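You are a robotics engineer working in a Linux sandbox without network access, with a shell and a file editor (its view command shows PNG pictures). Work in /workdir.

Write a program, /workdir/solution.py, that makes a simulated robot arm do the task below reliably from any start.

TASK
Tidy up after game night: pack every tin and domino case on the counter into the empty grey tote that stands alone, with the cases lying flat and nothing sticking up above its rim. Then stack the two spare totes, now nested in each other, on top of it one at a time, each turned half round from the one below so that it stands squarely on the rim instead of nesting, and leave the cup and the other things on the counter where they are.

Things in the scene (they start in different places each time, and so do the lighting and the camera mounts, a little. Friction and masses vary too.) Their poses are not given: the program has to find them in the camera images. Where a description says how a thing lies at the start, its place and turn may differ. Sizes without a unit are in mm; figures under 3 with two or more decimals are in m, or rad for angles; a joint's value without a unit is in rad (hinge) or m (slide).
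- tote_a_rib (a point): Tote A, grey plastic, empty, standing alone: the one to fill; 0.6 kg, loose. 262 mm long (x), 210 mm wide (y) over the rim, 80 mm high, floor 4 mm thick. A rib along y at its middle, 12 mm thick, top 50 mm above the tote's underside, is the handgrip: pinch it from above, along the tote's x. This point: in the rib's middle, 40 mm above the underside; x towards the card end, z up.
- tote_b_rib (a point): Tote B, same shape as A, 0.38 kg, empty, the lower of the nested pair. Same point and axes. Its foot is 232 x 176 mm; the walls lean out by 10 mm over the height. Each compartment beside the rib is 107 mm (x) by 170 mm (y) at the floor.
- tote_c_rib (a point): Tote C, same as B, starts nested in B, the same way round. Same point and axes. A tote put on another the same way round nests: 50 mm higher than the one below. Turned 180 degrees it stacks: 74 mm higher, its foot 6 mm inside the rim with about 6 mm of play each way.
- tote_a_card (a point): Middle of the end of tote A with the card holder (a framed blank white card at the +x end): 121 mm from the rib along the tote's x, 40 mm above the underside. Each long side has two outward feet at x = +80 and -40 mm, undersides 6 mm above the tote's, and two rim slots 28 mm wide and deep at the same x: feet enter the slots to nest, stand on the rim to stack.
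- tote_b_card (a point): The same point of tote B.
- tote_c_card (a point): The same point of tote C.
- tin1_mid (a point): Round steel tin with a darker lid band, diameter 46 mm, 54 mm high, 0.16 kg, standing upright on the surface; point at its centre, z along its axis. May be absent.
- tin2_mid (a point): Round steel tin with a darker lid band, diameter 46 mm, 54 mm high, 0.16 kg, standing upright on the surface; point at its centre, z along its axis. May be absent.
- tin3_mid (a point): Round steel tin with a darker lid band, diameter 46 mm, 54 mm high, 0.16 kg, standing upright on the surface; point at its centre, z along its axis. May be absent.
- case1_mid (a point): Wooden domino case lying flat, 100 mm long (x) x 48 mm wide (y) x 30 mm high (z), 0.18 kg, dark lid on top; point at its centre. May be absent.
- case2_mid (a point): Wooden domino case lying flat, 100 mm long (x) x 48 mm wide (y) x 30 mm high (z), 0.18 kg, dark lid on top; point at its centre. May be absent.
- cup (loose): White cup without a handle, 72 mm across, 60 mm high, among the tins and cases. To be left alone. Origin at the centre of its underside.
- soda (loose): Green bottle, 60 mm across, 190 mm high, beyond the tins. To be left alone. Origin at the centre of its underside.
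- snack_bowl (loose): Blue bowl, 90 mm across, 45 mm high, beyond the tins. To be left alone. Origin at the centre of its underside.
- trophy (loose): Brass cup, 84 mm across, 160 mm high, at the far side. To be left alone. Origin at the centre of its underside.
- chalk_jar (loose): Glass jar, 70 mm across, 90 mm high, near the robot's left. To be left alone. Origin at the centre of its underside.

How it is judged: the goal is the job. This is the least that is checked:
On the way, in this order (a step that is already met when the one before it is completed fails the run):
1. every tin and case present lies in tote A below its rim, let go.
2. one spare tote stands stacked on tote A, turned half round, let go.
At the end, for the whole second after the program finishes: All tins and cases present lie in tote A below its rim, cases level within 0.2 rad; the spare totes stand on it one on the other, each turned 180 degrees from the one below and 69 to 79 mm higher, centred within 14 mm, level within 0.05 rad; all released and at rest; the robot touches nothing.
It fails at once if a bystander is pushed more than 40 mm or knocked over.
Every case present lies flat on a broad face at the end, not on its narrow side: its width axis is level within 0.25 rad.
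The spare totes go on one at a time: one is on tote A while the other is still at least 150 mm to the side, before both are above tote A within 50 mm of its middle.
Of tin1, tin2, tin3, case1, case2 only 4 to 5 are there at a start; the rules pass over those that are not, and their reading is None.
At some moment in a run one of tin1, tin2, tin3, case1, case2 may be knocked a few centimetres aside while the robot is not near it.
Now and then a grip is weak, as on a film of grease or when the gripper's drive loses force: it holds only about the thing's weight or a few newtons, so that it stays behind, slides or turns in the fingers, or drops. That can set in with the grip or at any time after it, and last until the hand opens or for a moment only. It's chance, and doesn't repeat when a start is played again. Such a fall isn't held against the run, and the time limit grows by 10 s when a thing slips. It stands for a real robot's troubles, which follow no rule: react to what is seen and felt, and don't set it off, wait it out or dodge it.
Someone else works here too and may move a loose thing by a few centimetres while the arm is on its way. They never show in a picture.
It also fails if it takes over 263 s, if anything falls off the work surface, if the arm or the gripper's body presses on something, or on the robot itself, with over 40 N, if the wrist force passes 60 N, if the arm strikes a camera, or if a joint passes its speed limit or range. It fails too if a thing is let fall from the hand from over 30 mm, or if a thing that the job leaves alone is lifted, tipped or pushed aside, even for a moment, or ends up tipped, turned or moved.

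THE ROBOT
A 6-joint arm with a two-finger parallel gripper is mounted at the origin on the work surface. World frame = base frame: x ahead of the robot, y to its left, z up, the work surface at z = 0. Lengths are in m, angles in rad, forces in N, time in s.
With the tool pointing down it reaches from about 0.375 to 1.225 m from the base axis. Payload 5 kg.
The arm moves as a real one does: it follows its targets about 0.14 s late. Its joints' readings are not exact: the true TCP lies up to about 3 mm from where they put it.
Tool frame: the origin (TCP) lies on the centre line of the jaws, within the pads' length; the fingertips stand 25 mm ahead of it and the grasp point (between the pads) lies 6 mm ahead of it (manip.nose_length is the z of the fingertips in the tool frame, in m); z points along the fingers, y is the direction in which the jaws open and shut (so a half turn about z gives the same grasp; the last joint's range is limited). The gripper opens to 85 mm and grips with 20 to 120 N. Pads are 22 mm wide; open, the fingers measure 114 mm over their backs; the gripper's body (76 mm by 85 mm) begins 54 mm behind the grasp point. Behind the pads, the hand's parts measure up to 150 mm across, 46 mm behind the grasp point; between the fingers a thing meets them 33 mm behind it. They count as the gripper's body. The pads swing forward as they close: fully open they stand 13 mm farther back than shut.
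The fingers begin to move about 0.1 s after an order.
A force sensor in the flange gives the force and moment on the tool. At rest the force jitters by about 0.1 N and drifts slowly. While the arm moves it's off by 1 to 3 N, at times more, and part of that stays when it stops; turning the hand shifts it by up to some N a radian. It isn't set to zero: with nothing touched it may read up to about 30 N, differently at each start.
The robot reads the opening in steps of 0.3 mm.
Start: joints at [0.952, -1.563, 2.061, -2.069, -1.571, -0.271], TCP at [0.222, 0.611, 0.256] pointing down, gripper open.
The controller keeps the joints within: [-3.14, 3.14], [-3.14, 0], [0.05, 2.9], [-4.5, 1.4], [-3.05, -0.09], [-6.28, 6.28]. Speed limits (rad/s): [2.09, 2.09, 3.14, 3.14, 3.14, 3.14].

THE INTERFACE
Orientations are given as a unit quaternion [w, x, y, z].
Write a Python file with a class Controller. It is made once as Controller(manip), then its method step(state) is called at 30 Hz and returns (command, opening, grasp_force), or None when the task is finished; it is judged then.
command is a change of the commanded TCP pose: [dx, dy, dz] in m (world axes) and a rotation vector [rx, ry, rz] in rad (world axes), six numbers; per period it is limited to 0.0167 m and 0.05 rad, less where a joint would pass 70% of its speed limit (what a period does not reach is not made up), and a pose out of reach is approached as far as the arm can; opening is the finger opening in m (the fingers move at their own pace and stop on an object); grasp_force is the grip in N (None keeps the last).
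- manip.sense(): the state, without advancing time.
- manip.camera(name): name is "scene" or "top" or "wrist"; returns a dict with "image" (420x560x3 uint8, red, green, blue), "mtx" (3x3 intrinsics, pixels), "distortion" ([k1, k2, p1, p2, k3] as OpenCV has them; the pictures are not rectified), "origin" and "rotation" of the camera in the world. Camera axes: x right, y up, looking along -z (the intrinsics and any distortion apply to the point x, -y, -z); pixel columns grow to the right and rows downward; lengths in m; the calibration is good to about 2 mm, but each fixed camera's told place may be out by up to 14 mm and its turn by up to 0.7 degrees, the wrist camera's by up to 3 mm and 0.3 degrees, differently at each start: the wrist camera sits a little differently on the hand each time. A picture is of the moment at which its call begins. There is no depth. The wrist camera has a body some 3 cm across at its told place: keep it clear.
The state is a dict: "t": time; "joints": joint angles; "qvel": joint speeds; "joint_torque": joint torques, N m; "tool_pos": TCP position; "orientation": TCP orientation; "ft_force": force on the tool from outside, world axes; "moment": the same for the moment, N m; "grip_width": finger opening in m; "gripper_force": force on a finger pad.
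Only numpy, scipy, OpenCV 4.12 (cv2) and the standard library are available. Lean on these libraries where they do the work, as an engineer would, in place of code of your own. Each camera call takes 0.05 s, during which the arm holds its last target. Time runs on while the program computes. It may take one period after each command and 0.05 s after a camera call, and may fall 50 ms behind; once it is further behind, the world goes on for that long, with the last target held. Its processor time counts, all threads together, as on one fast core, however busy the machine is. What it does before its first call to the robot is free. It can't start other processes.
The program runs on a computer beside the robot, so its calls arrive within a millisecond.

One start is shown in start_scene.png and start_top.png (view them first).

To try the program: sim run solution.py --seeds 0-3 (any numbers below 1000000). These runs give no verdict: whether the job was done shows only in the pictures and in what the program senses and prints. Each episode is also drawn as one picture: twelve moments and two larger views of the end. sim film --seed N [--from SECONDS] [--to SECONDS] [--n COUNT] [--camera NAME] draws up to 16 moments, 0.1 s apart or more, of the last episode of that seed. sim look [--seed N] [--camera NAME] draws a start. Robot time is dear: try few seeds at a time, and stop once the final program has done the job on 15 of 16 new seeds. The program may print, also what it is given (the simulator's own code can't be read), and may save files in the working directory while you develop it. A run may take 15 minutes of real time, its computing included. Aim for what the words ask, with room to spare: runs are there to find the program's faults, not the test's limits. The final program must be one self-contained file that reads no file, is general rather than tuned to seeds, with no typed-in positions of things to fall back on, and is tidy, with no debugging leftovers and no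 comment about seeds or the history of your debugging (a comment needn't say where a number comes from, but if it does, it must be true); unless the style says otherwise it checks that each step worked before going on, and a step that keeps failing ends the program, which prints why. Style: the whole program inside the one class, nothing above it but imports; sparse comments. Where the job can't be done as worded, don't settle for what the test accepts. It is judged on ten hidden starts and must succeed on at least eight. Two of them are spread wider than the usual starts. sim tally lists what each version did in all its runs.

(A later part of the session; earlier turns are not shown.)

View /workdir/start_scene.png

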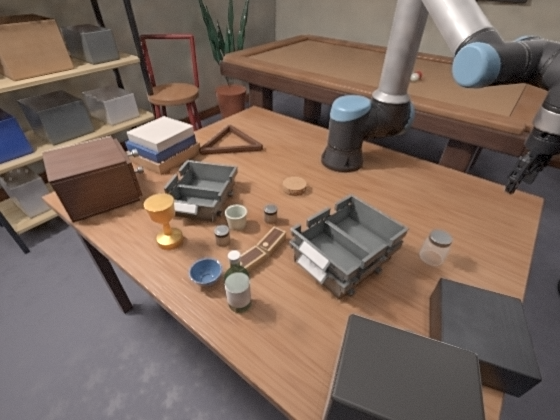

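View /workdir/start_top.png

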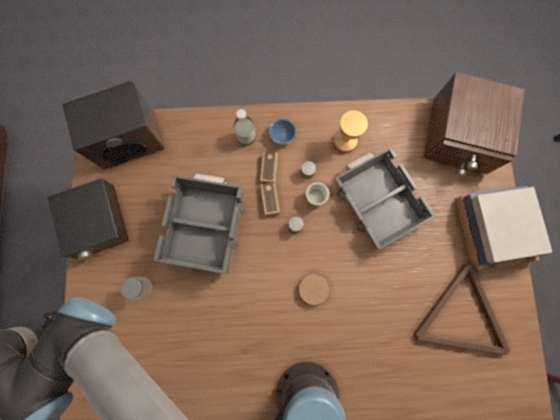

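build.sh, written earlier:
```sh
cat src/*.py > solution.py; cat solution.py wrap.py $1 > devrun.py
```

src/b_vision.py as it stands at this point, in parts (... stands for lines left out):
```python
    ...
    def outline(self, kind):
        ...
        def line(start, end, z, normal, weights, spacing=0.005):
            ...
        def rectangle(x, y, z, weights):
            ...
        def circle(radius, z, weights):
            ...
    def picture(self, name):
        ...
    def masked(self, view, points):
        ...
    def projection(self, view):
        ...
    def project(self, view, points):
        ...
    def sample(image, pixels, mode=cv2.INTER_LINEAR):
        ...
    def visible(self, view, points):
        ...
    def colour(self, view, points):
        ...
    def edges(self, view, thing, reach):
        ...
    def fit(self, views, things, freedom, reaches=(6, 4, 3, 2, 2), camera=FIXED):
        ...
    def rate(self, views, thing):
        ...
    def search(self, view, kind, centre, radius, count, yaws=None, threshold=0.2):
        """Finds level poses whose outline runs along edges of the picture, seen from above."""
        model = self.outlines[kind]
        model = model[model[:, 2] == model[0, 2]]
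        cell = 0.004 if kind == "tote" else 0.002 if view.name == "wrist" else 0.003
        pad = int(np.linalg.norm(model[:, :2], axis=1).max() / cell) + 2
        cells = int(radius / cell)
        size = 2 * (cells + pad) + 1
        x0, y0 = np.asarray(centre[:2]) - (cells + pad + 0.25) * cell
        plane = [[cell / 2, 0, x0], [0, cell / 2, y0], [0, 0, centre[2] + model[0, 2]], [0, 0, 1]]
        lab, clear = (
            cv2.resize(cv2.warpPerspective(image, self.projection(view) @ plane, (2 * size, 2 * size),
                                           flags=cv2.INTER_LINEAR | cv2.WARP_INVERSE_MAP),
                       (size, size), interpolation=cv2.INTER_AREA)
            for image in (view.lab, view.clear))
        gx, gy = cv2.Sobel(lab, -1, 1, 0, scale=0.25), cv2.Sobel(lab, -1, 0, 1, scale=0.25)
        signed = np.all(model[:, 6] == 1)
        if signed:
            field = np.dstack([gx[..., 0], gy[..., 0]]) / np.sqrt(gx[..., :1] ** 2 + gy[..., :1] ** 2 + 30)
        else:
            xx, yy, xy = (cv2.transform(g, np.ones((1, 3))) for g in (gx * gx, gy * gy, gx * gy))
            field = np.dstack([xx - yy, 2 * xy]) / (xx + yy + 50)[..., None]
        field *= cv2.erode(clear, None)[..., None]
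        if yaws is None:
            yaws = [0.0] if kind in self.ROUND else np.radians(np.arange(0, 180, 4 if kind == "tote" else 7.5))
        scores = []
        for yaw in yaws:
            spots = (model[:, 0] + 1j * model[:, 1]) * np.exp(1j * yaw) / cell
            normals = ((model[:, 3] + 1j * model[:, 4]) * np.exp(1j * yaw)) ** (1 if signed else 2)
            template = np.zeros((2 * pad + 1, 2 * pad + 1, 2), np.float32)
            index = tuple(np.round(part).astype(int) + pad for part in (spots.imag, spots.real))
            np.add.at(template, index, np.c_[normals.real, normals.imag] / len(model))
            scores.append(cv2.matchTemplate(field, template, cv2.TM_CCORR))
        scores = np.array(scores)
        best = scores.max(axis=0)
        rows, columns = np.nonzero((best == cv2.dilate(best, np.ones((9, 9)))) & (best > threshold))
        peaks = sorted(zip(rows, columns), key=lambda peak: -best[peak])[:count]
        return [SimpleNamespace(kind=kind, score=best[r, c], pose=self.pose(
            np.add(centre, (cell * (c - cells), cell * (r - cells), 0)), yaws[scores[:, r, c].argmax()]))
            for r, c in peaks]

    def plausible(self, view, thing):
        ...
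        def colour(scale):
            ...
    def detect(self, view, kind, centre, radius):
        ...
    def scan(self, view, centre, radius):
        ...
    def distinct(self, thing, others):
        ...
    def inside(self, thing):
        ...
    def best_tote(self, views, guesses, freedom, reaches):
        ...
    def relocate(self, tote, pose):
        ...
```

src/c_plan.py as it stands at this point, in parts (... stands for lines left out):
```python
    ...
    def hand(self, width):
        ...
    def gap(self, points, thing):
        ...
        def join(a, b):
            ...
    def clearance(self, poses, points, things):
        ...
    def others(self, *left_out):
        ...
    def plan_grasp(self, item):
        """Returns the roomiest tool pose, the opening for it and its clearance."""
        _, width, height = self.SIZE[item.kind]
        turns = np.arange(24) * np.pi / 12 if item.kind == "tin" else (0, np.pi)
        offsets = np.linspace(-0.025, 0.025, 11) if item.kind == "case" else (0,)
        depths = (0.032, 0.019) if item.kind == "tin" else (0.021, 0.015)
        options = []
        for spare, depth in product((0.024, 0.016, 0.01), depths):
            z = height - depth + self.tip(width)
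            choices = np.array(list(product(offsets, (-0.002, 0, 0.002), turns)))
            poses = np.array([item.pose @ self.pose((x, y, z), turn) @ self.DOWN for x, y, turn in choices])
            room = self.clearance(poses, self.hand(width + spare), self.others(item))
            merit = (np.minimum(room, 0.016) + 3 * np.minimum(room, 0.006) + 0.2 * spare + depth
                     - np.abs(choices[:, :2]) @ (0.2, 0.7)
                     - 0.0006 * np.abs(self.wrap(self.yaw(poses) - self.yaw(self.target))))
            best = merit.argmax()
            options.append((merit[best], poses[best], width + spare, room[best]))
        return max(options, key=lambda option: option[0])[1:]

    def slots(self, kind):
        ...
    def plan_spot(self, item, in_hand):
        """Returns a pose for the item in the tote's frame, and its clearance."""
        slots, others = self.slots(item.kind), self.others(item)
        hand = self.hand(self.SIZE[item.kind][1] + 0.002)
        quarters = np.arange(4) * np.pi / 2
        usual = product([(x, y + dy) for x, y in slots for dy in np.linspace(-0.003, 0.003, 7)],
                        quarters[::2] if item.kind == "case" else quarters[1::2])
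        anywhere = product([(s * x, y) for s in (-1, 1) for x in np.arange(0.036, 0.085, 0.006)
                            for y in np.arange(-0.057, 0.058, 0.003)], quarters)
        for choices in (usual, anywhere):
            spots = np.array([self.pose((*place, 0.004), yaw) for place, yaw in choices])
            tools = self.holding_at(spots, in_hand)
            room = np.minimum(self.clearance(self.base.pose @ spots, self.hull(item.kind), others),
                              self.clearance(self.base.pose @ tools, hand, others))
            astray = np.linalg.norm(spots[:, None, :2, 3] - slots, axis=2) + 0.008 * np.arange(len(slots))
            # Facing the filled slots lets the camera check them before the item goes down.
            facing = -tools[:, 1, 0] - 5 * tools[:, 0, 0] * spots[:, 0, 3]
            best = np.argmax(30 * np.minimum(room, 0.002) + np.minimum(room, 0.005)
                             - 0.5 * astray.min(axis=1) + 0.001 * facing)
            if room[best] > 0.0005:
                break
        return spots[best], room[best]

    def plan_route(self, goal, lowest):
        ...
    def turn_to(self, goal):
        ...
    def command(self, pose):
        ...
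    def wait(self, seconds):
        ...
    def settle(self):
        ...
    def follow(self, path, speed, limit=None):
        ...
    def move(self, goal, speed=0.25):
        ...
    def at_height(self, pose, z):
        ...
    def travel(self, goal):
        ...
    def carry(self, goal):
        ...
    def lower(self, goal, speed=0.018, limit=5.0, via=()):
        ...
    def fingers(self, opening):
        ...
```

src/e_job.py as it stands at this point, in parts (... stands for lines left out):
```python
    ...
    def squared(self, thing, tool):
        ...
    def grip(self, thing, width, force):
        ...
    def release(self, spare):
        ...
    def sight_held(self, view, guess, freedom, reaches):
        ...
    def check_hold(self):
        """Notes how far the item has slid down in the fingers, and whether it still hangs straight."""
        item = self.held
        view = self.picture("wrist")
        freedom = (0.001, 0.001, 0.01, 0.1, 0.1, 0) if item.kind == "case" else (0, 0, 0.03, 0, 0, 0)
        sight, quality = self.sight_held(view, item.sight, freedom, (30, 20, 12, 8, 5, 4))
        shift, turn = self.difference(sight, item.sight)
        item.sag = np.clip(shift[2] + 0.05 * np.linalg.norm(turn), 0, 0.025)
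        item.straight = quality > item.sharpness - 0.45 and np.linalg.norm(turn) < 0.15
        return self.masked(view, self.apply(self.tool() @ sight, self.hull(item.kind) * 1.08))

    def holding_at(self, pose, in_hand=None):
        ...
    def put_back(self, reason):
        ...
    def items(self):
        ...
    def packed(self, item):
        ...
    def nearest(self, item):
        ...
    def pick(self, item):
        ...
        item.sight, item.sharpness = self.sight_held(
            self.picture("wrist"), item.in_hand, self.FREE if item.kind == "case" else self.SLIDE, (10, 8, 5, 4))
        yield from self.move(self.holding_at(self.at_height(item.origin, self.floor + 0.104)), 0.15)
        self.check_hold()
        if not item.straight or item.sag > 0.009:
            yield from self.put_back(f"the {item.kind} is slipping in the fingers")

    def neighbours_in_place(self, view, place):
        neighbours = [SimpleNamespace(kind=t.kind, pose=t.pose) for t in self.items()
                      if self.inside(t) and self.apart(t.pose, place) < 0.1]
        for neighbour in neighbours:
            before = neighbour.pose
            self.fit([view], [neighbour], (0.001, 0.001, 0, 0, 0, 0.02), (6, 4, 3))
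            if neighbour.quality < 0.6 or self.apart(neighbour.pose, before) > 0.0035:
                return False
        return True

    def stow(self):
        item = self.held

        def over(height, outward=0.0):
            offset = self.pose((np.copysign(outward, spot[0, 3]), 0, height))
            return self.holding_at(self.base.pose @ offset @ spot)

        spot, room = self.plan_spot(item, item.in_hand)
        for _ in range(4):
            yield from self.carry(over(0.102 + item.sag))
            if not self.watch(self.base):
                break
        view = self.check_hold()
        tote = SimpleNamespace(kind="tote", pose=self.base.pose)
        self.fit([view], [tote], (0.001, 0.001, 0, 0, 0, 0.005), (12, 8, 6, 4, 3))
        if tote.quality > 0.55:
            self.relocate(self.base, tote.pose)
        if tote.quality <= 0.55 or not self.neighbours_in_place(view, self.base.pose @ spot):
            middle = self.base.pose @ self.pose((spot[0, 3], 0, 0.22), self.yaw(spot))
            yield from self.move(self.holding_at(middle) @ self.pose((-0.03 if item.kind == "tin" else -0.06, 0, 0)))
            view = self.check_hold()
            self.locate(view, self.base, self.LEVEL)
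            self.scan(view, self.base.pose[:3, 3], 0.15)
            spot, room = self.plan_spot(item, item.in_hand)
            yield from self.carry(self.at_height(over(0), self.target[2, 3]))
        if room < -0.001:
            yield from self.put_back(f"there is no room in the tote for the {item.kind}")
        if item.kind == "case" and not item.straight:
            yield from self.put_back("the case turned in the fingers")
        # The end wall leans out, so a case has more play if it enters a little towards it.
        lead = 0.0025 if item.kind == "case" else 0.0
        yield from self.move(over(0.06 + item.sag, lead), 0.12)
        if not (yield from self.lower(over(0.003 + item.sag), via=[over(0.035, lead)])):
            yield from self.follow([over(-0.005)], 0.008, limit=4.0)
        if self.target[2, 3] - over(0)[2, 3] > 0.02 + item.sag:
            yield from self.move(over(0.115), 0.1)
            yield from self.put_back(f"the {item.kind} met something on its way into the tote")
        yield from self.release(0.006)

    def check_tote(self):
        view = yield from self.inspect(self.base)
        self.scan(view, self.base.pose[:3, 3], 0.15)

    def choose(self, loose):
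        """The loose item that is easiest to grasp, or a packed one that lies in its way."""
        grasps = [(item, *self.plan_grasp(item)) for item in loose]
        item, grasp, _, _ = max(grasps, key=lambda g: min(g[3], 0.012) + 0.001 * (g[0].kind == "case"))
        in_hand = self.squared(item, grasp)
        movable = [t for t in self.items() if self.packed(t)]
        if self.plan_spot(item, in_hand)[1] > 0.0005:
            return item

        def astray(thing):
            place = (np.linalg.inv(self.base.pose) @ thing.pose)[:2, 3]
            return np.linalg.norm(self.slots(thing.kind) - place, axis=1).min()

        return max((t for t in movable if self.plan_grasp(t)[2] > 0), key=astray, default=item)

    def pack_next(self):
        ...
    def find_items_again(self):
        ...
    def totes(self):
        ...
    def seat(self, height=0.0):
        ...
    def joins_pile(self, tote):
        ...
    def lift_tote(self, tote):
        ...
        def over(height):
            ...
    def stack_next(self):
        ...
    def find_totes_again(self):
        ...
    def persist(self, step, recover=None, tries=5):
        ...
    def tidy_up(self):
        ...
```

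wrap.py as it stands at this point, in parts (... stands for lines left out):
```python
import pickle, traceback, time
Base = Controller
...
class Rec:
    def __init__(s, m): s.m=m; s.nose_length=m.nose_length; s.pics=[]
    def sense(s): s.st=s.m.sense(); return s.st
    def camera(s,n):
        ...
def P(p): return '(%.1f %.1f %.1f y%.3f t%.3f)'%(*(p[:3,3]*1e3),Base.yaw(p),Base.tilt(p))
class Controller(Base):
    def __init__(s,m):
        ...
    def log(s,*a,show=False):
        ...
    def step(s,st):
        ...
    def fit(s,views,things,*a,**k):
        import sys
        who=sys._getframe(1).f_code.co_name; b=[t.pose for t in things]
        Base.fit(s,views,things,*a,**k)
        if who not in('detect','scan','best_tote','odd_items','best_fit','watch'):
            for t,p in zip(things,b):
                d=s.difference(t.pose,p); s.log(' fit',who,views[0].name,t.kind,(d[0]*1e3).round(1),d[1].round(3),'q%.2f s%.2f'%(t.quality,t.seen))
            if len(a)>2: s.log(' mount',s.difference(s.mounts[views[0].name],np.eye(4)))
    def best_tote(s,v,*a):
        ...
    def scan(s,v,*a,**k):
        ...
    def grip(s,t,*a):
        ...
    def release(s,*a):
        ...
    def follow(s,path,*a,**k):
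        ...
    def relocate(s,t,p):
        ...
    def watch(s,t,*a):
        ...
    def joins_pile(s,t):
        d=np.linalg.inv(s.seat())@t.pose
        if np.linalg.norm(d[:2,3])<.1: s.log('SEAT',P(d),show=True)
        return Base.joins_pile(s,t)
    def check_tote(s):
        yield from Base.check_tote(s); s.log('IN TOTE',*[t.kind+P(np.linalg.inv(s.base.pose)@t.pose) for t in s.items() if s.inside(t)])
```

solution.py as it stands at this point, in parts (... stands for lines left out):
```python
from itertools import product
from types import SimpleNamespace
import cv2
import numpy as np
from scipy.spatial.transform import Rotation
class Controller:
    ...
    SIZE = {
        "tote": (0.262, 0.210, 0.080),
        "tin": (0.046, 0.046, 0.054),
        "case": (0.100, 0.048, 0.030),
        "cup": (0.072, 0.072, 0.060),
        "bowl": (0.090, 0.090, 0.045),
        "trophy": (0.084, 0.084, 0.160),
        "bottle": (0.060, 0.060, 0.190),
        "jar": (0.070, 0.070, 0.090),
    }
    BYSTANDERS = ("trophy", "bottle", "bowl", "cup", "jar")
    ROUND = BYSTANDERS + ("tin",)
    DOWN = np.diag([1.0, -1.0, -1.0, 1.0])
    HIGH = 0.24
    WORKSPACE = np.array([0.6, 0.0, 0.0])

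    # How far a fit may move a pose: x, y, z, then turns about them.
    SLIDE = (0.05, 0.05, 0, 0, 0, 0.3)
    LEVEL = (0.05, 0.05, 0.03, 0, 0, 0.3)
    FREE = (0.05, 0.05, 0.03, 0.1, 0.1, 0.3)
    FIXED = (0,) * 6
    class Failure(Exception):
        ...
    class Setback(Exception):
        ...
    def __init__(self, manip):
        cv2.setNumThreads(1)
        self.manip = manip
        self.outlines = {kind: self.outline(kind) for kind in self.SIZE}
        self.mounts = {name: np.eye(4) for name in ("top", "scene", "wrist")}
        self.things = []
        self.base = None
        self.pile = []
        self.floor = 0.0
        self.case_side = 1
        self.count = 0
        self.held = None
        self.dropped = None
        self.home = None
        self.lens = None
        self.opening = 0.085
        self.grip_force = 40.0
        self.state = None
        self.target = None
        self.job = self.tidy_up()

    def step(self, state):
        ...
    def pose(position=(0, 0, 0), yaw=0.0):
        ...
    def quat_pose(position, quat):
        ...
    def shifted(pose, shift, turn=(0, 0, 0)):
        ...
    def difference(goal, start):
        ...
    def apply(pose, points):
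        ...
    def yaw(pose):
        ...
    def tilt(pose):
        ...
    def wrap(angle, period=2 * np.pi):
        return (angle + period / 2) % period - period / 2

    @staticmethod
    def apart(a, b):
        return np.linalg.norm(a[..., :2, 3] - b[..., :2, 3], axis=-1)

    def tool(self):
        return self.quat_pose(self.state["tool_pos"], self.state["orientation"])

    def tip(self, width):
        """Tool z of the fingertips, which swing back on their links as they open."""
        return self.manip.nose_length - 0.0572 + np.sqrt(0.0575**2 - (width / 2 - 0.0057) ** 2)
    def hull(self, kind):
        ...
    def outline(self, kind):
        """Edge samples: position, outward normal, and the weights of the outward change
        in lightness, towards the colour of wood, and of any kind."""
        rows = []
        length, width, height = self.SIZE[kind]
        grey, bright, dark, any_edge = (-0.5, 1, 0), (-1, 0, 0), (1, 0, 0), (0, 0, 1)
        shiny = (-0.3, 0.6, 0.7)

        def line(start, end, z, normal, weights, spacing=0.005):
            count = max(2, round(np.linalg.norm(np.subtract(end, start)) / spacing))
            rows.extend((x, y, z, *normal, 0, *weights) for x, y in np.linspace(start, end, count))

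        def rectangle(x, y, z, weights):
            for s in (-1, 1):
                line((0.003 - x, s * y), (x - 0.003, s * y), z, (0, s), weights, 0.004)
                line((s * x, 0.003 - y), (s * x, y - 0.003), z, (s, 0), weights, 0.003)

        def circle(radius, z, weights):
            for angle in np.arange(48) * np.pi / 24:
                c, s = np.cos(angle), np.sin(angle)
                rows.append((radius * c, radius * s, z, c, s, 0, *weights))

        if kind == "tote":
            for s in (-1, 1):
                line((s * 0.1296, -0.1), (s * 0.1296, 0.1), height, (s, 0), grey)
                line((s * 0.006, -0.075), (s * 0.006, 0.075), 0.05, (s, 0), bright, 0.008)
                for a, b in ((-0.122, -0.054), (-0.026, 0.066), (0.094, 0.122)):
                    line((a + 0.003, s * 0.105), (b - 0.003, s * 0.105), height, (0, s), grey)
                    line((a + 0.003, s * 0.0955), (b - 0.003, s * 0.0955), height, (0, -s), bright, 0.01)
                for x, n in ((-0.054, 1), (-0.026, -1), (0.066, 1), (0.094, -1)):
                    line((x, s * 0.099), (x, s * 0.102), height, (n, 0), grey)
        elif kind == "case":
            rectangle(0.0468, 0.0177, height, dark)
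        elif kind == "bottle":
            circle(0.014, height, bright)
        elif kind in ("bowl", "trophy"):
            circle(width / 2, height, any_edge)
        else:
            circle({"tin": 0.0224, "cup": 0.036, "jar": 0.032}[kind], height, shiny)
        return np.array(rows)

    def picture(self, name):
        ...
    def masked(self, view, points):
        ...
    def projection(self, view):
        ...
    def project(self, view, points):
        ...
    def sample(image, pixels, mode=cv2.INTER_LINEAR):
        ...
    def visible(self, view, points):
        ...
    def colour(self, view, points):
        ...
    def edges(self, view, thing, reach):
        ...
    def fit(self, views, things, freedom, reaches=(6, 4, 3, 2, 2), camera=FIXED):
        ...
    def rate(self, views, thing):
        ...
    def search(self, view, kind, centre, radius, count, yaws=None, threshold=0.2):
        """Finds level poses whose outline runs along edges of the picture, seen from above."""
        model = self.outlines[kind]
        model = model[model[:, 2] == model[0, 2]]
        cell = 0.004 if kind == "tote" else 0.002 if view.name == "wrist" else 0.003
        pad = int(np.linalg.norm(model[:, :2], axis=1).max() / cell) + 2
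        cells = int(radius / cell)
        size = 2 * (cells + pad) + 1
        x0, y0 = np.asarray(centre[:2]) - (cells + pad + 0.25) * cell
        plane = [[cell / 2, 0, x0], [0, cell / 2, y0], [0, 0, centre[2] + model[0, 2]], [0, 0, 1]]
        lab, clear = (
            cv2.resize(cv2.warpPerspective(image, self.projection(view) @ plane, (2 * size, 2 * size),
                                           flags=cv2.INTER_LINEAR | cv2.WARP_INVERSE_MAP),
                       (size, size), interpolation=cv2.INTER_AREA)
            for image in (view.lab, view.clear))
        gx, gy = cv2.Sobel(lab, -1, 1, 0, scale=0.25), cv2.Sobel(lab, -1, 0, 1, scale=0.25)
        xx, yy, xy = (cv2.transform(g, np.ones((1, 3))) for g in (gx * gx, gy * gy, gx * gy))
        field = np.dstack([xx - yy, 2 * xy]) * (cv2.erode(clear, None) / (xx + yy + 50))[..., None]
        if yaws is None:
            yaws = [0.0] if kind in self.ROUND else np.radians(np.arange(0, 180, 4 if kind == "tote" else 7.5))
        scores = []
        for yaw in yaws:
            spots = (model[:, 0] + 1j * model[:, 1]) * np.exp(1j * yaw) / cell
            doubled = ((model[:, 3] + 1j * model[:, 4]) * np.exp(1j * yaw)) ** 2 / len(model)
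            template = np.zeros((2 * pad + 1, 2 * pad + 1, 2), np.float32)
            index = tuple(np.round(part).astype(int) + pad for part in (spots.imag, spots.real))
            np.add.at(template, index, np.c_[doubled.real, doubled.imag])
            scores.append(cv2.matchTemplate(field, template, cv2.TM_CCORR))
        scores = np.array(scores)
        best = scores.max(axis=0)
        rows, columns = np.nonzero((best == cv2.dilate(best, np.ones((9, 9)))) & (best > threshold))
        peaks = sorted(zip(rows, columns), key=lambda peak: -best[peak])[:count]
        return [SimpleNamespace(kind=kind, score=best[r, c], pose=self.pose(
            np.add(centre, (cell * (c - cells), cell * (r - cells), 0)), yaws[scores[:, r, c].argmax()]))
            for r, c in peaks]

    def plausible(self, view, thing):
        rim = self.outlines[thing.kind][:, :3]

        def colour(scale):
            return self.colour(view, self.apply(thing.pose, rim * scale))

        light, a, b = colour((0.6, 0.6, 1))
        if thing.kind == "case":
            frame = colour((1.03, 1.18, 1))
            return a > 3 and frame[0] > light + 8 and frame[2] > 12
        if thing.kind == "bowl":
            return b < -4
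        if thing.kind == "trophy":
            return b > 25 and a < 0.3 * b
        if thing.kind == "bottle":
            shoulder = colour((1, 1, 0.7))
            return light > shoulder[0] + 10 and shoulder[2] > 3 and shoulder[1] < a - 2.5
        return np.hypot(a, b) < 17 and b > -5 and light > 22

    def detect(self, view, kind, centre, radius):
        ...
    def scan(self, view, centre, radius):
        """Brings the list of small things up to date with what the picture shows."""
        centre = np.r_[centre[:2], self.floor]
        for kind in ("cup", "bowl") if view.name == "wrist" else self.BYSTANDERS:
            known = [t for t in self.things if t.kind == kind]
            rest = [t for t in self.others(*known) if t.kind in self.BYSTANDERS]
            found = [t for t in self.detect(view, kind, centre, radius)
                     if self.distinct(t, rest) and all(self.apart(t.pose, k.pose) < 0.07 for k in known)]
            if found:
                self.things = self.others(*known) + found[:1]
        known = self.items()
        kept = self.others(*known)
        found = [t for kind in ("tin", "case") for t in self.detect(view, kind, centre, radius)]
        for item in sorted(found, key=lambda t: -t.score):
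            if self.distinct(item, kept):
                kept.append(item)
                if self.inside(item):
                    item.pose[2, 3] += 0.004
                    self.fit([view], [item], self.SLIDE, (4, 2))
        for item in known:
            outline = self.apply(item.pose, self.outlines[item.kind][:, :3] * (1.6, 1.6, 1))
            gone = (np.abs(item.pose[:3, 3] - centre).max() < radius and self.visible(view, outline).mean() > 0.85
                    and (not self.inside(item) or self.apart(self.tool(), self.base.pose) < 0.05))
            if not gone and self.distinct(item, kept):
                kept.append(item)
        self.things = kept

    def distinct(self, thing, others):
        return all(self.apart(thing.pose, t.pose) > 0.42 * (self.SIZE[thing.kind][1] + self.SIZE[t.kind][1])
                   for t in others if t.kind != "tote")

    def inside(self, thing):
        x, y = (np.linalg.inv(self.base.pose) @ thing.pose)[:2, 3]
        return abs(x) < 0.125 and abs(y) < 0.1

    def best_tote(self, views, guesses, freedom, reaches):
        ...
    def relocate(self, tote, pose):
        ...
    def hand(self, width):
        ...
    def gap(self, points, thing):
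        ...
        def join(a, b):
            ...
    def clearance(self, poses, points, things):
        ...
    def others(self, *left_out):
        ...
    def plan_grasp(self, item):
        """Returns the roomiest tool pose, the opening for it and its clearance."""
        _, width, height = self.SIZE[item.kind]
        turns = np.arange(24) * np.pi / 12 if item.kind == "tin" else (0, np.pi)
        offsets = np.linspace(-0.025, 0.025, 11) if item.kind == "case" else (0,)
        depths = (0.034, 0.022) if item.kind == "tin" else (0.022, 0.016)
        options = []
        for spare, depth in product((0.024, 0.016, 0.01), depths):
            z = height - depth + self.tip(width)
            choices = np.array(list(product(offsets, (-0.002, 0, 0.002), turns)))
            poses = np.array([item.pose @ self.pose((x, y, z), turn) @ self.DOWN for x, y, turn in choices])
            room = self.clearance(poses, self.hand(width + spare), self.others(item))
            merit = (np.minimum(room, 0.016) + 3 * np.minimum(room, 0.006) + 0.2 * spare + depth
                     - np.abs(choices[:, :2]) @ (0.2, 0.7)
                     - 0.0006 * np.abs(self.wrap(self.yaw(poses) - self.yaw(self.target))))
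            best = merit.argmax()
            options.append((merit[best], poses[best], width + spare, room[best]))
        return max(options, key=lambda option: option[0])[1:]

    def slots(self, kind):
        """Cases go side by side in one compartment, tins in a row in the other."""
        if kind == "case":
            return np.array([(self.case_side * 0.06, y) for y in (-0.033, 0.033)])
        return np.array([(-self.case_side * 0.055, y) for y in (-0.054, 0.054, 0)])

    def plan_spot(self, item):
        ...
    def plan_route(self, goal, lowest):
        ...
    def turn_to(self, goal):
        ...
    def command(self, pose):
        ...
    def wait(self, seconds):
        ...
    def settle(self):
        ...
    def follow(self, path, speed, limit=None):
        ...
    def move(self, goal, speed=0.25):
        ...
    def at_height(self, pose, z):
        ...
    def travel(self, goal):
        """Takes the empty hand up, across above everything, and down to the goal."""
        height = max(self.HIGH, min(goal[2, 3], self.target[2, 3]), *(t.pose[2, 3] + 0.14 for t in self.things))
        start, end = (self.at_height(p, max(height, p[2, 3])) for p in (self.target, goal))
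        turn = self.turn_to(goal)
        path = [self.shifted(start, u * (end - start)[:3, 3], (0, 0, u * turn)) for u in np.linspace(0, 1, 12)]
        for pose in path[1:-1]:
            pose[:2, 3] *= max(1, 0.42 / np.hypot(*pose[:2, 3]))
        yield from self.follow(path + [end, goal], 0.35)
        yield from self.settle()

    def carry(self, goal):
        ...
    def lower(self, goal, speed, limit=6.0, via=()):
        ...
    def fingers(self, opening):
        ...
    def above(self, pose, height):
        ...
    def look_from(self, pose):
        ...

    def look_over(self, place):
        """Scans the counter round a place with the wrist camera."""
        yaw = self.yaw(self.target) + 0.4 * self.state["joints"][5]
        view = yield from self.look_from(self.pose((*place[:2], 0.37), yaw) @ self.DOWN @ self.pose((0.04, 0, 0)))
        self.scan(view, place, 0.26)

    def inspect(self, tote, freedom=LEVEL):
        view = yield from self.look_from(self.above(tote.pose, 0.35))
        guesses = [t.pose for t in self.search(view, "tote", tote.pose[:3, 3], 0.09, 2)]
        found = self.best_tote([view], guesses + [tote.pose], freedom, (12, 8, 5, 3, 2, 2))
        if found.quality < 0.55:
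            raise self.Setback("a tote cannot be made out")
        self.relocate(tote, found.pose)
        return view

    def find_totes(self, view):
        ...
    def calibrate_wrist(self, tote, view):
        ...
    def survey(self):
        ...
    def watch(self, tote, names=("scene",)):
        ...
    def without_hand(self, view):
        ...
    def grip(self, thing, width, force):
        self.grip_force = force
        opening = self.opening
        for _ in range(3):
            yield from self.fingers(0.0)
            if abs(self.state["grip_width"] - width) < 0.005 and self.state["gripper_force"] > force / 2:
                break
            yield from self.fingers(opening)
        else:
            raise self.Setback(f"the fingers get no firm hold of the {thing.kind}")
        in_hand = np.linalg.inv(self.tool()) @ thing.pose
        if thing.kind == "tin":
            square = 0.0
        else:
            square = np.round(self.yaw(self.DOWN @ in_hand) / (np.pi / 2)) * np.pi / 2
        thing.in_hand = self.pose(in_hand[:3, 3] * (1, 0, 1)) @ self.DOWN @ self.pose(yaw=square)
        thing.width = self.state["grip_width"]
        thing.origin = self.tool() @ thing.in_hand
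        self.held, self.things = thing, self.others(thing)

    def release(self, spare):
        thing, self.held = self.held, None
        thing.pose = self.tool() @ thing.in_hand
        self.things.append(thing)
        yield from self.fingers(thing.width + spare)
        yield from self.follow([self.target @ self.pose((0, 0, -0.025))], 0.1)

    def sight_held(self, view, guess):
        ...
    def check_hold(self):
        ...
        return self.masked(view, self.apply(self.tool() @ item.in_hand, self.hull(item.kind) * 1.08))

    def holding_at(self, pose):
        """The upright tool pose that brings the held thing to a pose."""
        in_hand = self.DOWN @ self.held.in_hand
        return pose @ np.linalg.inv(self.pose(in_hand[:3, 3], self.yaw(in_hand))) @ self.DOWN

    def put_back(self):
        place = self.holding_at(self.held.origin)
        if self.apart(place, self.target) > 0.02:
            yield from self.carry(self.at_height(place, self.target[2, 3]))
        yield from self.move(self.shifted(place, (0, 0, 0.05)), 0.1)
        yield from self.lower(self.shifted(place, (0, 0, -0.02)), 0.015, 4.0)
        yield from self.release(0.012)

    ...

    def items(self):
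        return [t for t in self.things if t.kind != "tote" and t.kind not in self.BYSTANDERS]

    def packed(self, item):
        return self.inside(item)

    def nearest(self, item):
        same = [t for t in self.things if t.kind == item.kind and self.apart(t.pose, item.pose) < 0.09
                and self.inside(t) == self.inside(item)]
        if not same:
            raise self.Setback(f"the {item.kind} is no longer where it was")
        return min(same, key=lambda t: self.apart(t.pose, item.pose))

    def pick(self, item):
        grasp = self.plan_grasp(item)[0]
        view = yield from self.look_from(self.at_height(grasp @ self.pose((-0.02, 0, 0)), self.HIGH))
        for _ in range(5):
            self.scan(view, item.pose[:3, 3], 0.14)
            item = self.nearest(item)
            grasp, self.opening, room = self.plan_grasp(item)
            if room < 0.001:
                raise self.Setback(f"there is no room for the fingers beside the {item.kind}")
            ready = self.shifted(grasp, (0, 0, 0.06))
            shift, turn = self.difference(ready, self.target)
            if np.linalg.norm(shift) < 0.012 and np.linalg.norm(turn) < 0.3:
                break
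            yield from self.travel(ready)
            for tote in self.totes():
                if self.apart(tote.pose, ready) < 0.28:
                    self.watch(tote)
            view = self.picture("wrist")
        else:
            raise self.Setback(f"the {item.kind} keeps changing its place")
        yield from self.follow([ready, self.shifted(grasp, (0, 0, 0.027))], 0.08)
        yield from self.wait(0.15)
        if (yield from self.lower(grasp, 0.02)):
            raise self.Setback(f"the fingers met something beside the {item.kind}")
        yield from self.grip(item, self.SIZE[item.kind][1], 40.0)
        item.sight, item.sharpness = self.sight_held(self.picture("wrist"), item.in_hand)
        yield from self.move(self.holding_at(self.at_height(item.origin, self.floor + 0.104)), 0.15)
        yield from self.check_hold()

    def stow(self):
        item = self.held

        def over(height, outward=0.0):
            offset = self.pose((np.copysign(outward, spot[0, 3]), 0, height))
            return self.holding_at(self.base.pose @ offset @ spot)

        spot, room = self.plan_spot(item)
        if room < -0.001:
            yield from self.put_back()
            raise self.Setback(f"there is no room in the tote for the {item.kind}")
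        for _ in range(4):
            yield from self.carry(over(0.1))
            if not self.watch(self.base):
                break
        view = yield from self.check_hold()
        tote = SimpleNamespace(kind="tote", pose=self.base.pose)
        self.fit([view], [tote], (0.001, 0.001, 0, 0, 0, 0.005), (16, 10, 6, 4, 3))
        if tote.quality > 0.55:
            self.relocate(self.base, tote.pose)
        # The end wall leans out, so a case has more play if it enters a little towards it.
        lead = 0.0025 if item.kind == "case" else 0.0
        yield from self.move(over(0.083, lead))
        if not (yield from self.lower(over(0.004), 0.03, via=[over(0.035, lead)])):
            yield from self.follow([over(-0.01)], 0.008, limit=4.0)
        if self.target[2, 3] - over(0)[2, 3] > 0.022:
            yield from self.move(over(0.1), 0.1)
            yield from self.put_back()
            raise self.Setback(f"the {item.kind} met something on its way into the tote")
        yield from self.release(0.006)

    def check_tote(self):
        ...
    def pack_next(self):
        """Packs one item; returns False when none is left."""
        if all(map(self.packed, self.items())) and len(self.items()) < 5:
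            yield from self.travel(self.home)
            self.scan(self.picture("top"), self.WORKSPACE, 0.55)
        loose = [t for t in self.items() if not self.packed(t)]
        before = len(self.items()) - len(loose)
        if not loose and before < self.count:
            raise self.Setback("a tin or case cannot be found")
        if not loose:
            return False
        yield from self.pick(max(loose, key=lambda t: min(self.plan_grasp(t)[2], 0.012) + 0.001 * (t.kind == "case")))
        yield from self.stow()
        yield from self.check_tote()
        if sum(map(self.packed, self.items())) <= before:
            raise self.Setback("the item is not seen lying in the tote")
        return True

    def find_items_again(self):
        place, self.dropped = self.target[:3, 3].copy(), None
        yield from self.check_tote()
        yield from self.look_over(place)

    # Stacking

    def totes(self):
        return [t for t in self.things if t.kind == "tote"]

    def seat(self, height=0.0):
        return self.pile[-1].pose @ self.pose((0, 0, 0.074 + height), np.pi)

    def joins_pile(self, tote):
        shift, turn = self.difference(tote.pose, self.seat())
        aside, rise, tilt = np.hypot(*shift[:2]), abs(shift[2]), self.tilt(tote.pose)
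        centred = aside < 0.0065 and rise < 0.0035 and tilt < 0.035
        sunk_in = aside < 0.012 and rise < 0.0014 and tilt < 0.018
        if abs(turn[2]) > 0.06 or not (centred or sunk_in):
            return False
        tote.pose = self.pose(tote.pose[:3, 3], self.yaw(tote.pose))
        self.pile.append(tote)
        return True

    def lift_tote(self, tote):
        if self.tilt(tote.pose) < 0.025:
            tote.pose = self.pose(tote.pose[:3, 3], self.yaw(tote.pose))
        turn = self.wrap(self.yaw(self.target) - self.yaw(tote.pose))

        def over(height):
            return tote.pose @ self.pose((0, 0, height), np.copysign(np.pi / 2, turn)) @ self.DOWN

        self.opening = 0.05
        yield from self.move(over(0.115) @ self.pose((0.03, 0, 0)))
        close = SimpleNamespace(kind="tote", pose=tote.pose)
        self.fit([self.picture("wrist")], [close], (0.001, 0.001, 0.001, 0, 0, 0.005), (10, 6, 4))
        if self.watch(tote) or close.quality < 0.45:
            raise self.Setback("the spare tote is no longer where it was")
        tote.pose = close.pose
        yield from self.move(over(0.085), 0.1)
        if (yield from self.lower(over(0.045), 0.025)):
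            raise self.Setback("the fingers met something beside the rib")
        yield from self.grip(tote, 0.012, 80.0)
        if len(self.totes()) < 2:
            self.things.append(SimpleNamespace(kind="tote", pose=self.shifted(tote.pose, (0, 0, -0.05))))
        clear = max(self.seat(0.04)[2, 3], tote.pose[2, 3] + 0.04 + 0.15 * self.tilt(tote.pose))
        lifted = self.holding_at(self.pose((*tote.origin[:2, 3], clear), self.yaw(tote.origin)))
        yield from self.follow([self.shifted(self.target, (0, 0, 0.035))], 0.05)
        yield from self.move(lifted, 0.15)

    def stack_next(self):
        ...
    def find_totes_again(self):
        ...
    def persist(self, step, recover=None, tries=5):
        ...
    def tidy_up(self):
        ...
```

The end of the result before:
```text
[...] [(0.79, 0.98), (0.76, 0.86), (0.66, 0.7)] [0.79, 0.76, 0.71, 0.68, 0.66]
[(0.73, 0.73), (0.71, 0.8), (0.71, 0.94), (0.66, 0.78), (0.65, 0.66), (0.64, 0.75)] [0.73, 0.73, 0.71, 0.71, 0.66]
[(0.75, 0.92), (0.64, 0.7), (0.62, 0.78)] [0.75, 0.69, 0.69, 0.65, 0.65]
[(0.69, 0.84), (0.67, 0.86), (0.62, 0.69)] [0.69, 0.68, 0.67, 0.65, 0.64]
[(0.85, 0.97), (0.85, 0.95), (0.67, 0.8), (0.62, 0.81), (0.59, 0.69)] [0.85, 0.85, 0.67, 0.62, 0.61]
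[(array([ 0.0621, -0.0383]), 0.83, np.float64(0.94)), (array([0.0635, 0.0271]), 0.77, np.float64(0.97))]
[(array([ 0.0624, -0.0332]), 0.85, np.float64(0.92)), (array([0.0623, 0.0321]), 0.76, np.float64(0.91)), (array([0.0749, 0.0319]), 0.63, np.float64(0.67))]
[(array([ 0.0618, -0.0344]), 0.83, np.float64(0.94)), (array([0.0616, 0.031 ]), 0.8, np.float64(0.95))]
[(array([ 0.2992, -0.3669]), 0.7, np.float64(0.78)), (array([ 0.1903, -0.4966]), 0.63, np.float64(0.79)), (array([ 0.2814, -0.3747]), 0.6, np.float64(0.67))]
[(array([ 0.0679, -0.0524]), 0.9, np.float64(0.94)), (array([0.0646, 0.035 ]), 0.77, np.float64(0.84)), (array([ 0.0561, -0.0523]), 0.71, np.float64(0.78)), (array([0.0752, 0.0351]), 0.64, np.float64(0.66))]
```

```bash
cd /workdir; cat > ed.py <<'E'
class F:
    def __init__(s,n): import glob; s.f=glob.glob('/workdir/src/%s_*'%n)[0]; s.s=open(s.f).read()
    def rep(s,a,b):
        assert a in s.s,a
        s.s=s.s.replace(a,b); open(s.f,'w').write(s.s)
    def cut(s,a,b,t):
        i=s.s.index(a); j=s.s.index(b,i); s.s=s.s[:i]+t+s.s[j:]; open(s.f,'w').write(s.s)
E
python3 - <<'E'
from ed import F
f=F('a')
f.rep('''        "cup":''','''        "fallen tin": (0.054, 0.046, 0.046),
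        "upturned case": (0.100, 0.048, 0.030),
        "case on edge": (0.100, 0.030, 0.048),
        "cup":''')
f.rep('''    BYSTANDERS =''','''    ITEMS = ("tin", "case", "fallen tin", "upturned case", "case on edge")
    BYSTANDERS =''')
f.rep("        self.count = 0\n","        self.count = 0\n        self.clearings = []\n")
f=F('b')
f.cut("        signed = np.all","        if yaws is None",'''        xx, yy, xy = (cv2.transform(g, np.ones((1, 3))) for g in (gx * gx, gy * gy, gx * gy))
        norm = np.sqrt(xx + yy + 50)
        field = np.dstack([(xx - yy) / norm, 2 * xy / norm, gx[..., 0], gy[..., 0]])
        field *= (cv2.erode(clear, None) / norm)[..., None]
        channels, polarity = (4, 0.4) if kind == "case" else (2, 0.0)
''')
f.cut("            normals = (","        scores = np.array",'''            normals = (model[:, 3] + 1j * model[:, 4]) * np.exp(1j * yaw)
            wanted = np.c_[(1 - polarity) * normals**2, polarity * normals].view(float) / len(model)
            template = np.zeros((2 * pad + 1, 2 * pad + 1, 4), np.float32)
            np.add.at(template, tuple(np.round(p).astype(int) + pad for p in (spots.imag, spots.real)), wanted)
            scores.append(cv2.matchTemplate(field[..., :channels], template[..., :channels], cv2.TM_CCORR))
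''')
f.rep('''        elif kind == "bottle":
            circle''','''        elif "case" in kind:
            rectangle(length / 2 - 0.0005, width / 2 - 0.0005, height, (-0.7, 0, 0.5))
        elif kind == "fallen tin":
            for s in (-1, 1):
                line((-0.024, s * 0.023), (0.024, s * 0.023), 0.024, (0, s), any_edge, 0.003)
                rows.extend((s * 0.027, 0.023 * np.sin(a), 0.023 * (1 + np.cos(a)), s, 0, 0, *any_edge)
                            for a in np.linspace(-1.1, 1.1, 14))
        elif kind == "bottle":
            circle''')
f.rep("model = model[model[:, 2] == model[0, 2]]","model = model[model[:, 2] >= model[0, 2]]")
f.rep("centre[2] + model[0, 2]]","centre[2] + model[:, 2].mean()]")
f.rep('''        if thing.kind == "bowl":''','''        if "case" in thing.kind:
            return b > 10 and a < 0.45 * b
        if thing.kind == "bowl":''')
f.rep("        known = self.items()\n","        known = [t for t in self.items() if not self.awkward(t)]\n")
f.rep('''    def distinct(self, thing, others):
        return all(self.apart(thing.pose, t.pose) > 0.42 * (self.SIZE[thing.kind][1] + self.SIZE[t.kind][1])
                   for t in others if t.kind != "tote")
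''','''    def scan_closely(self, views, centre, radius):
        """Finds items however they lie, from several wrist pictures a little apart."""
        found = []
        for kind, rise in product(self.ITEMS, (0.002, 0.027)):
            height = self.SIZE[kind][2]
            leans = [(0, 0, 0)] + [(0.6, 0, 0), (-0.6, 0, 0), (0, 0.5, 0), (0, -0.5, 0)] * (kind != "fallen tin")
            for guess, lean in product(self.search(views[0], kind, (*centre[:2], self.floor + rise), radius, 6), leans):
                pose = guess.pose @ self.shifted(np.eye(4), (0, 0, height), lean) @ self.pose((0, 0, -height))
                item = SimpleNamespace(kind=kind, pose=pose)
                self.fit(views, [item], self.LEVEL if kind == "fallen tin" else self.FREE, (9, 7, 5, 3, 2))
                lowest = self.heights(item).min() - self.floor
                if item.quality > 0.68 and item.seen > 0.7 and -0.01 < lowest < 0.06 and self.plausible(views[0], item):
                    item.score = item.quality + 0.2 * (kind in ("tin", "case")) - 0.1 * self.tilt(item.pose)
                    found.append(item)
        near = [t for t in self.items() if np.abs(t.pose[:2, 3] - centre[:2]).max() < radius
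                and self.visible(views[0], self.apply(t.pose, self.hull(t.kind))).all()]
        self.things = self.others(*near)
        for item in sorted(found, key=lambda t: -t.score):
            if self.tilt(item.pose) < (0.25 if item.kind == "tin" else 0.1) and item.pose[2, 3] < self.floor + 0.014:
                z = self.floor + 0.004 * self.inside(item)
                item.pose = self.pose((*item.pose[:2, 3], z), self.yaw(item.pose))
                self.fit(views, [item], self.SLIDE, (8, 4, 2))
            if self.distinct(item, self.things) and (len(self.items()) < self.count or not self.awkward(item)):
                self.things.append(item)

    def heights(self, thing):
        return self.apply(thing.pose, self.hull(thing.kind))[:, 2]

    def awkward(self, item):
        return (item.kind not in ("tin", "case") or self.tilt(item.pose) > 0.1
                or item.pose[2, 3] > self.floor + 0.014)

    def distinct(self, thing, others):
        """False if the thing's core would lie within something else."""
        core = self.hull(thing.kind) * (0.6, 0.6, 0) + (0, 0, min(0.02, self.SIZE[thing.kind][2] / 2))
        core = self.apply(thing.pose, np.r_[core, core * (0.5, 0.5, 1)])
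        return all(self.gap(core, other).min() > 0 for other in others)
''')
f=F('c')
f.rep('''if item.kind == "case" else (0,)''','''if "case" in item.kind else (0,)''')
f.rep('''(0.032, 0.019) if item.kind == "tin" else (0.021, 0.015)''','''{"tin": (0.032, 0.019), "fallen tin": (0.034, 0.028), "case on edge": (0.016,)}''')
f.rep("(0.024, 0.016, 0.01), depths)","(0.024, 0.016, 0.01), depths.get(item.kind, (0.021, 0.015)))")
f.rep('''        if kind == "case":
            return np.array([(self.case''','''        if "case" in kind:
            return np.array([(self.case''')
f.rep('''if item.kind == "case" else quarters''','''if "case" in item.kind else quarters''')
f.rep('''        start, end = (self.at_height(p, max(height, p[2, 3])) for p in (self.target, goal))
''','''        start, end = (self.pose((*p[:2, 3], max(height, p[2, 3])), self.yaw(p)) @ self.DOWN
                      for p in (self.target, goal))
''')
f=F('d')
f.rep('''    def inspect(self, tote, freedom=LEVEL):
        view = yield from self.look_from(self.above(tote.pose, 0.35))
''','''    def examine(self, place, radius):
        first = self.above(self.at_height(place, self.floor), 0.3)
        views = []
        for offset in ((-0.01, 0, 0), (-0.05, 0.03, 0), (-0.05, -0.03, 0)):
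            views.append((yield from self.look_from(first @ self.pose(offset))))
        self.scan_closely(views, place[:3, 3], radius)

    def inspect(self, tote, freedom=LEVEL):
        view = yield from self.look_from(self.above(tote.pose, 0.35))
        self.locate(view, tote, freedom)
        return view

    def locate(self, view, tote, freedom):
''')
f.rep('''        self.relocate(tote, found.pose)
        return view
''','''        self.relocate(tote, found.pose)
''')
f.rep('''4, 5))
''','''4, 5))
        places = [t.pose[:3, 3] for t in self.items()]
        self.clearings = [(a + b) / 2 for a, b in product(places, repeat=2)]
''')
f=F('e')
f.rep('''t.kind != "tote" and t.kind not in self.BYSTANDERS]''','''t.kind in self.ITEMS]''')
f.rep('''        return self.inside(item)

''','''        flat = "tin" in item.kind or item.kind != "case on edge" and self.tilt(item.pose) < 0.1
        return self.inside(item) and flat and self.heights(item).max() < self.floor + 0.071

''')
f.rep('''        thing.origin = self.tool() @ thing.in_hand
''','''        thing.origin = self.upright(self.tool() @ thing.in_hand)
''')
f.rep('''        thing.pose = self.tool() @ thing.in_hand
        self.things.append''','''        thing.pose = self.upright(self.tool() @ thing.in_hand)
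        if thing.kind != "tote":
            thing.pose[2, 3] = self.floor + 0.004 * self.inside(thing)
        self.things.append''')
f.rep("self.pose(tote.pose[:3, 3], self.yaw(tote.pose))","self.upright(tote.pose)")
f.rep("self.pose((*tote.origin[:2, 3], clear), self.yaw(tote.origin))","self.at_height(tote.origin, clear)")
f.cut("    def put_back","        if self.apart(place",'''    def clearing(self):
        """The roomiest pose for the held item on the part of the counter where the items lay."""
        poses = np.array([self.pose(p, yaw) for p in self.clearings for yaw in np.arange(8) * np.pi / 4])
        patch = np.array(list(product((-0.05, 0, 0.05), np.linspace(-0.14, 0.06, 9), (0,))))
        return poses[self.clearance(poses, patch, self.things).argmax()]

    def put_back(self, reason):
        item = self.held
        place = self.holding_at(self.clearing() if self.inside(item) or self.awkward(item) else item.origin)
''')
f.rep('''0.1, 0.1, 0) if item.kind == "case"''','''0.1, 0.1, 0) if "case" in item.kind''')
f.cut("    def nearest","        if not same",'''    def nearest(self, item):
        same = [t for t in self.items() if ("tin" in t.kind) == ("tin" in item.kind)
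                and self.apart(t.pose, item.pose) < 0.09 and self.inside(t) == self.inside(item)]
''')
f.cut("    def pick(self","    def neighbours_in",'''    def roomy_grasp(self, item):
        """Sets the opening; returns the grasp and a pose with the fingertips just over the item."""
        grasp, self.opening, room = self.plan_grasp(item)
        if room < 0.001:
            raise self.Setback(f"there is no room for the fingers beside the {item.kind}")
        depth = self.SIZE[item.kind][2] - (np.linalg.inv(item.pose) @ grasp)[2, 3]
        return grasp, grasp @ self.pose((0, 0, -depth - 0.028))

    def approach(self, item):
        """Brings the hand close over an item, looking again until it is found unmoved."""
        if self.awkward(item):
            yield from self.examine(item.pose, 0.08)
            item = self.nearest(item)
            yield from self.travel(self.roomy_grasp(item)[1] @ self.pose((0, 0, -0.06)))
            return item
        grasp = self.plan_grasp(item)[0]
        view = yield from self.look_from(self.at_height(grasp @ self.pose((-0.02, 0, 0)), self.HIGH))
        for _ in range(5):
            self.scan(view, item.pose[:3, 3], 0.14)
            item = self.nearest(item)
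            ready = self.roomy_grasp(item)[1] @ self.pose((0, 0, -0.04))
            shift, turn = self.difference(ready, self.target)
            if np.linalg.norm(shift) < 0.012 and np.linalg.norm(turn) < 0.3:
                return item
            yield from self.travel(ready)
            for tote in self.totes():
                if self.apart(tote.pose, ready) < 0.25:
                    self.watch(tote)
            view = self.picture("wrist")
        raise self.Setback(f"the {item.kind} keeps changing its place")

    def pick(self, item):
        item = yield from self.approach(item)
        grasp, poised = self.roomy_grasp(item)
        yield from self.follow([poised @ self.pose((0, 0, -0.04)), poised], 0.1)
        yield from self.wait(0.15)
        if (yield from self.lower(grasp)):
            yield from self.follow([poised], 0.05)
            raise self.Setback(f"the fingers met something beside the {item.kind}")
        yield from self.grip(item, self.SIZE[item.kind][1], 40.0)
        item.sight, item.sharpness = self.sight_held(
            self.picture("wrist"), item.in_hand, self.FREE if "case" in item.kind else self.SLIDE, (10, 8, 5, 4))
        lifted = self.holding_at(self.at_height(item.origin, self.floor + 0.104))
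        if self.tilt(grasp) > 0.05:
            yield from self.follow([self.at_height(self.target, lifted[2, 3] + 0.02)], 0.06)
        yield from self.move(lifted, 0.15)
        self.check_hold()
        if not item.straight or item.sag > 0.009:
            yield from self.put_back(f"the {item.kind} is slipping in the fingers")

    def lay_flat(self):
        """Sets a case held on edge down leaning past its balance, so that it settles on a broad face."""
        item = self.held
        place = self.clearing()
        leaning = place @ self.shifted(np.eye(4), (0, 0, 0), (0.8, 0, 0)) @ self.pose((0, 0.015, 0))
        yield from self.carry(self.holding_at(self.shifted(place, (0, 0, 0.104))))
        yield from self.move(self.holding_at(self.shifted(leaning, (0, 0, 0.07))))
        yield from self.lower(self.holding_at(self.shifted(leaning, (0, 0, -0.004))))
        yield from self.release(0.012)
        yield from self.follow([self.target @ self.pose((0, 0, -0.03))], 0.1)
        self.things = self.others(item)
        yield from self.examine(place, 0.1)

''')
f.rep('''        if item.kind == "case" and not item.straight''','''        if "case" in item.kind and not item.straight''')
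f.rep('''0.0025 if item.kind == "case"''','''0.0025 if "case" in item.kind''')
f.rep('''-0.03 if item.kind == "tin"''','''-0.03 if "tin" in item.kind''')
f.cut("        if self.target[2, 3] - over(0)","    def choose",'''        short = self.target[2, 3] - over(0)[2, 3]
        if short > 0.02 + item.sag:
            yield from self.move(over(0.115), 0.1)
            yield from self.put_back(f"the {item.kind} met something on its way into the tote")
        yield from self.release(0.006)
        yield from self.check_tote(closely=short > 0.008 or self.awkward(item))

    def check_tote(self, closely):
        view = yield from self.inspect(self.base)
        self.scan(view, self.base.pose[:3, 3], 0.15)
        if closely or len(self.items()) < self.count:
            yield from self.examine(self.base.pose, 0.13)

''')
f.rep('''        yield from self.stow()
        yield from self.check_tote()
''','''        if self.held.kind == "case on edge":
            yield from self.lay_flat()
            raise self.Setback("a case had to be laid flat first")
        yield from self.stow()
''')
f.cut("    def find_items_again","    # Stacking",'''    def find_items_again(self):
        last, self.dropped = self.dropped, None
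        place = self.pose(self.target[:3, 3], self.yaw(self.target) + np.pi / 2)
        if last and last.kind in self.ITEMS and self.apart(last.origin, self.target) < 0.01:
            yield from self.look_over(place[:3, 3])
        if len(self.items()) < self.count or self.apart(place, self.base.pose) < 0.2:
            yield from self.check_tote(closely=last is not None)
        middle = self.pose(np.mean(self.clearings, axis=0))
        for centre in (place, middle):
            if len(self.items()) < self.count:
                yield from self.examine(centre, 0.22)

''')
f.rep("last and last.kind in self.ITEMS and","last and")
f=F('a')
f.rep('''    def tool(self):''','''    def upright(self, pose):
        return self.pose(pose[:3, 3], self.yaw(pose))

    def tool(self):''')
E
sed -i "s/'best_fit','watch'/'scan_closely','watch'/" wrap.py
python3 - <<'E'
s=open('/workdir/wrap.py').read()
s=s.replace("def check_tote(s):","def check_tote(s,closely):").replace("Base.check_tote(s)","Base.check_tote(s,closely)")
s+='''    def scan_closely(s,v,*a):
        old=list(s.things); Base.scan_closely(s,v,*a); s.log('closely',len(s.items()),*['%s%s %.2f'%(t.kind,P(t.pose),t.quality) for t in s.things if all(t is not o for o in old)],show=True)
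'''
open('/workdir/wrap.py','w').write(s)
E
cat > inj1.py <<'E'
Logged=Controller
class Controller(Logged):
    plans={'tin':[((0.016,0.0,0.056),np.pi/2),((0.0,0.113,0.085),0)],'case':[((-0.016,0.0,0.056),np.pi/2),((0.0,0.116,0.085),0)]}
    def stow(s):
        p=s.plans.get(s.held.kind)
        if not p: return (yield from Logged.stow(s))
        (x,y,z),yaw=p.pop(0); y*=-np.sign(s.base.pose[1,1]*s.base.pose[1,3])
        g=s.holding_at(s.base.pose@s.pose((-x*s.case_side,y,z),yaw))
        yield from s.carry(s.at_height(g,s.target[2,3])); yield from s.move(g,.05)
        s.log('INJECT',s.held.kind,show=True)
        s.dropped,s.held=s.held,None; yield from s.fingers(.085); yield from s.follow([s.shifted(s.target,(0,0,.05))],.1)
        raise s.Setback('injected')
E
sh build.sh inj1.py; time sim run devrun.py --seeds 7
```

```text
seed 7: stopped at 258.03 s: the program stopped with an error, or used up its computing time (258.03 s, 36.97 s of it while the program computed)
  peaks (forces smoothed over 0.04 s; joint_speed as a share of its limit): {'wrist_N': 45.26, 'joint_speed': 0.58}; upsets: ['tin3 knocked at 29.2 s']
  printed:
    Traceback (most recent call last):
      File "/workdir/devrun.py", line 1178, in step
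        pickle.dump((s.manip.pics,np.array(s.trace)),open(n+'.pkl','wb')); open(n+'.log','w').write('\n'.join(s.lines)+'\n')
        ~~~~~~~~~~~^^^^^^^^^^^^^^^^^^^^^^^^^^^^^^^^^^^^^^^^^^^^^^^^^^^^^^
    OSError: [Errno 27] File too large
    29.5 #12 INJECT case
    Trying again at 31 s: injected.
    36.0 #16 closely 5 upturned case(611.3 248.5 1.4 y1.147 t0.000) 0.94
    48.8 #21 INJECT case
    Trying again at 50 s: injected.
    56.1 #25 closely 4 upturned case(611.4 248.5 1.4 y1.148 t0.000) 0.93
    62.2 #28 closely 5 tin(397.9 79.5 -2.6 y0.001 t0.000) 0.97 case on edge(463.1 163.8 -2.6 y2.544 t0.149) 0.95
    77.8 #33 INJECT tin
    Trying again at 79 s: injected.
    84.2 #37 closely 5 upturned case(610.6 249.2 1.4 y1.148 t0.000) 0.98 case on edge(469.9 164.1 -2.6 y2.561 t0.000) 0.94 fallen tin(471.0 308.8 1.4 y2.716 t0.000) 0.80
    data/run_314236
    100.5 #42 INJECT tin
    Trying again at 102 s: injected.
    108.6 #46 closely 4 upturned case(610.6 249.1 1.4 y1.148 t0.000) 0.98 case on edge(469.7 163.9 -2.6 y2.561 t0.000) 0.95 fallen tin(471.1 308.8 1.4 y2.712 t0.000) 0.82
    114.5 #49 closely 4 tin(395.8 78.9 -2.6 y0.024 t0.000) 0.99 tin(440.3 66.9 -2.6 y0.001 t0.000) 0.97 case on edge(469.2 164.4 -2.6 y2.561 t0.000) 0.89 fallen tin(471.1 309.4 1.4 y2.685 t0.000) 0.76
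    120.9 #52 closely 5 tin(438.7 65.4 -2.6 y-0.217 t0.000) 0.99 tin(394.3 77.5 -2.6 y-0.044 t0.000) 0.96 upturned case(608.2 247.8 1.4 y1.142 t0.000) 1.00
    Trying again at 176 s: the tin slipped out of the fingers.
    183.9 #80 closely 4 tin(513.5 352.3 1.4 y0.002 t0.000) 1.00 tin(469.7 251.5 1.4 y-0.304 t0.000) 1.00 upturned case(611.3 248.5 1.4 y1.147 t0.000) 0.95
    189.2 #83 closely 4 tin(513.1 352.7 1.4 y-0.000 t0.000) 1.00 tin(469.6 252.3 1.4 y-0.000 t0.000) 1.00 fallen tin(471.7 309.5 1.4 y2.716 t0.000) 0.77
    195.6 #86 closely 5 case on edge(491.5 155.0 1.4 y2.531 t0.174) 0.74
    Trying again at 220 s: a tin in the tote had to be moved to make room.
    Trying again at 245 s: a tin in the tote had to be moved to make room.
    data/run_314236
seed 7 drawn, picture: /workdir/pics/film_20_7.png
1 run

real	4m8.180s
user	0m0.020s
sys	0m0.010s
```

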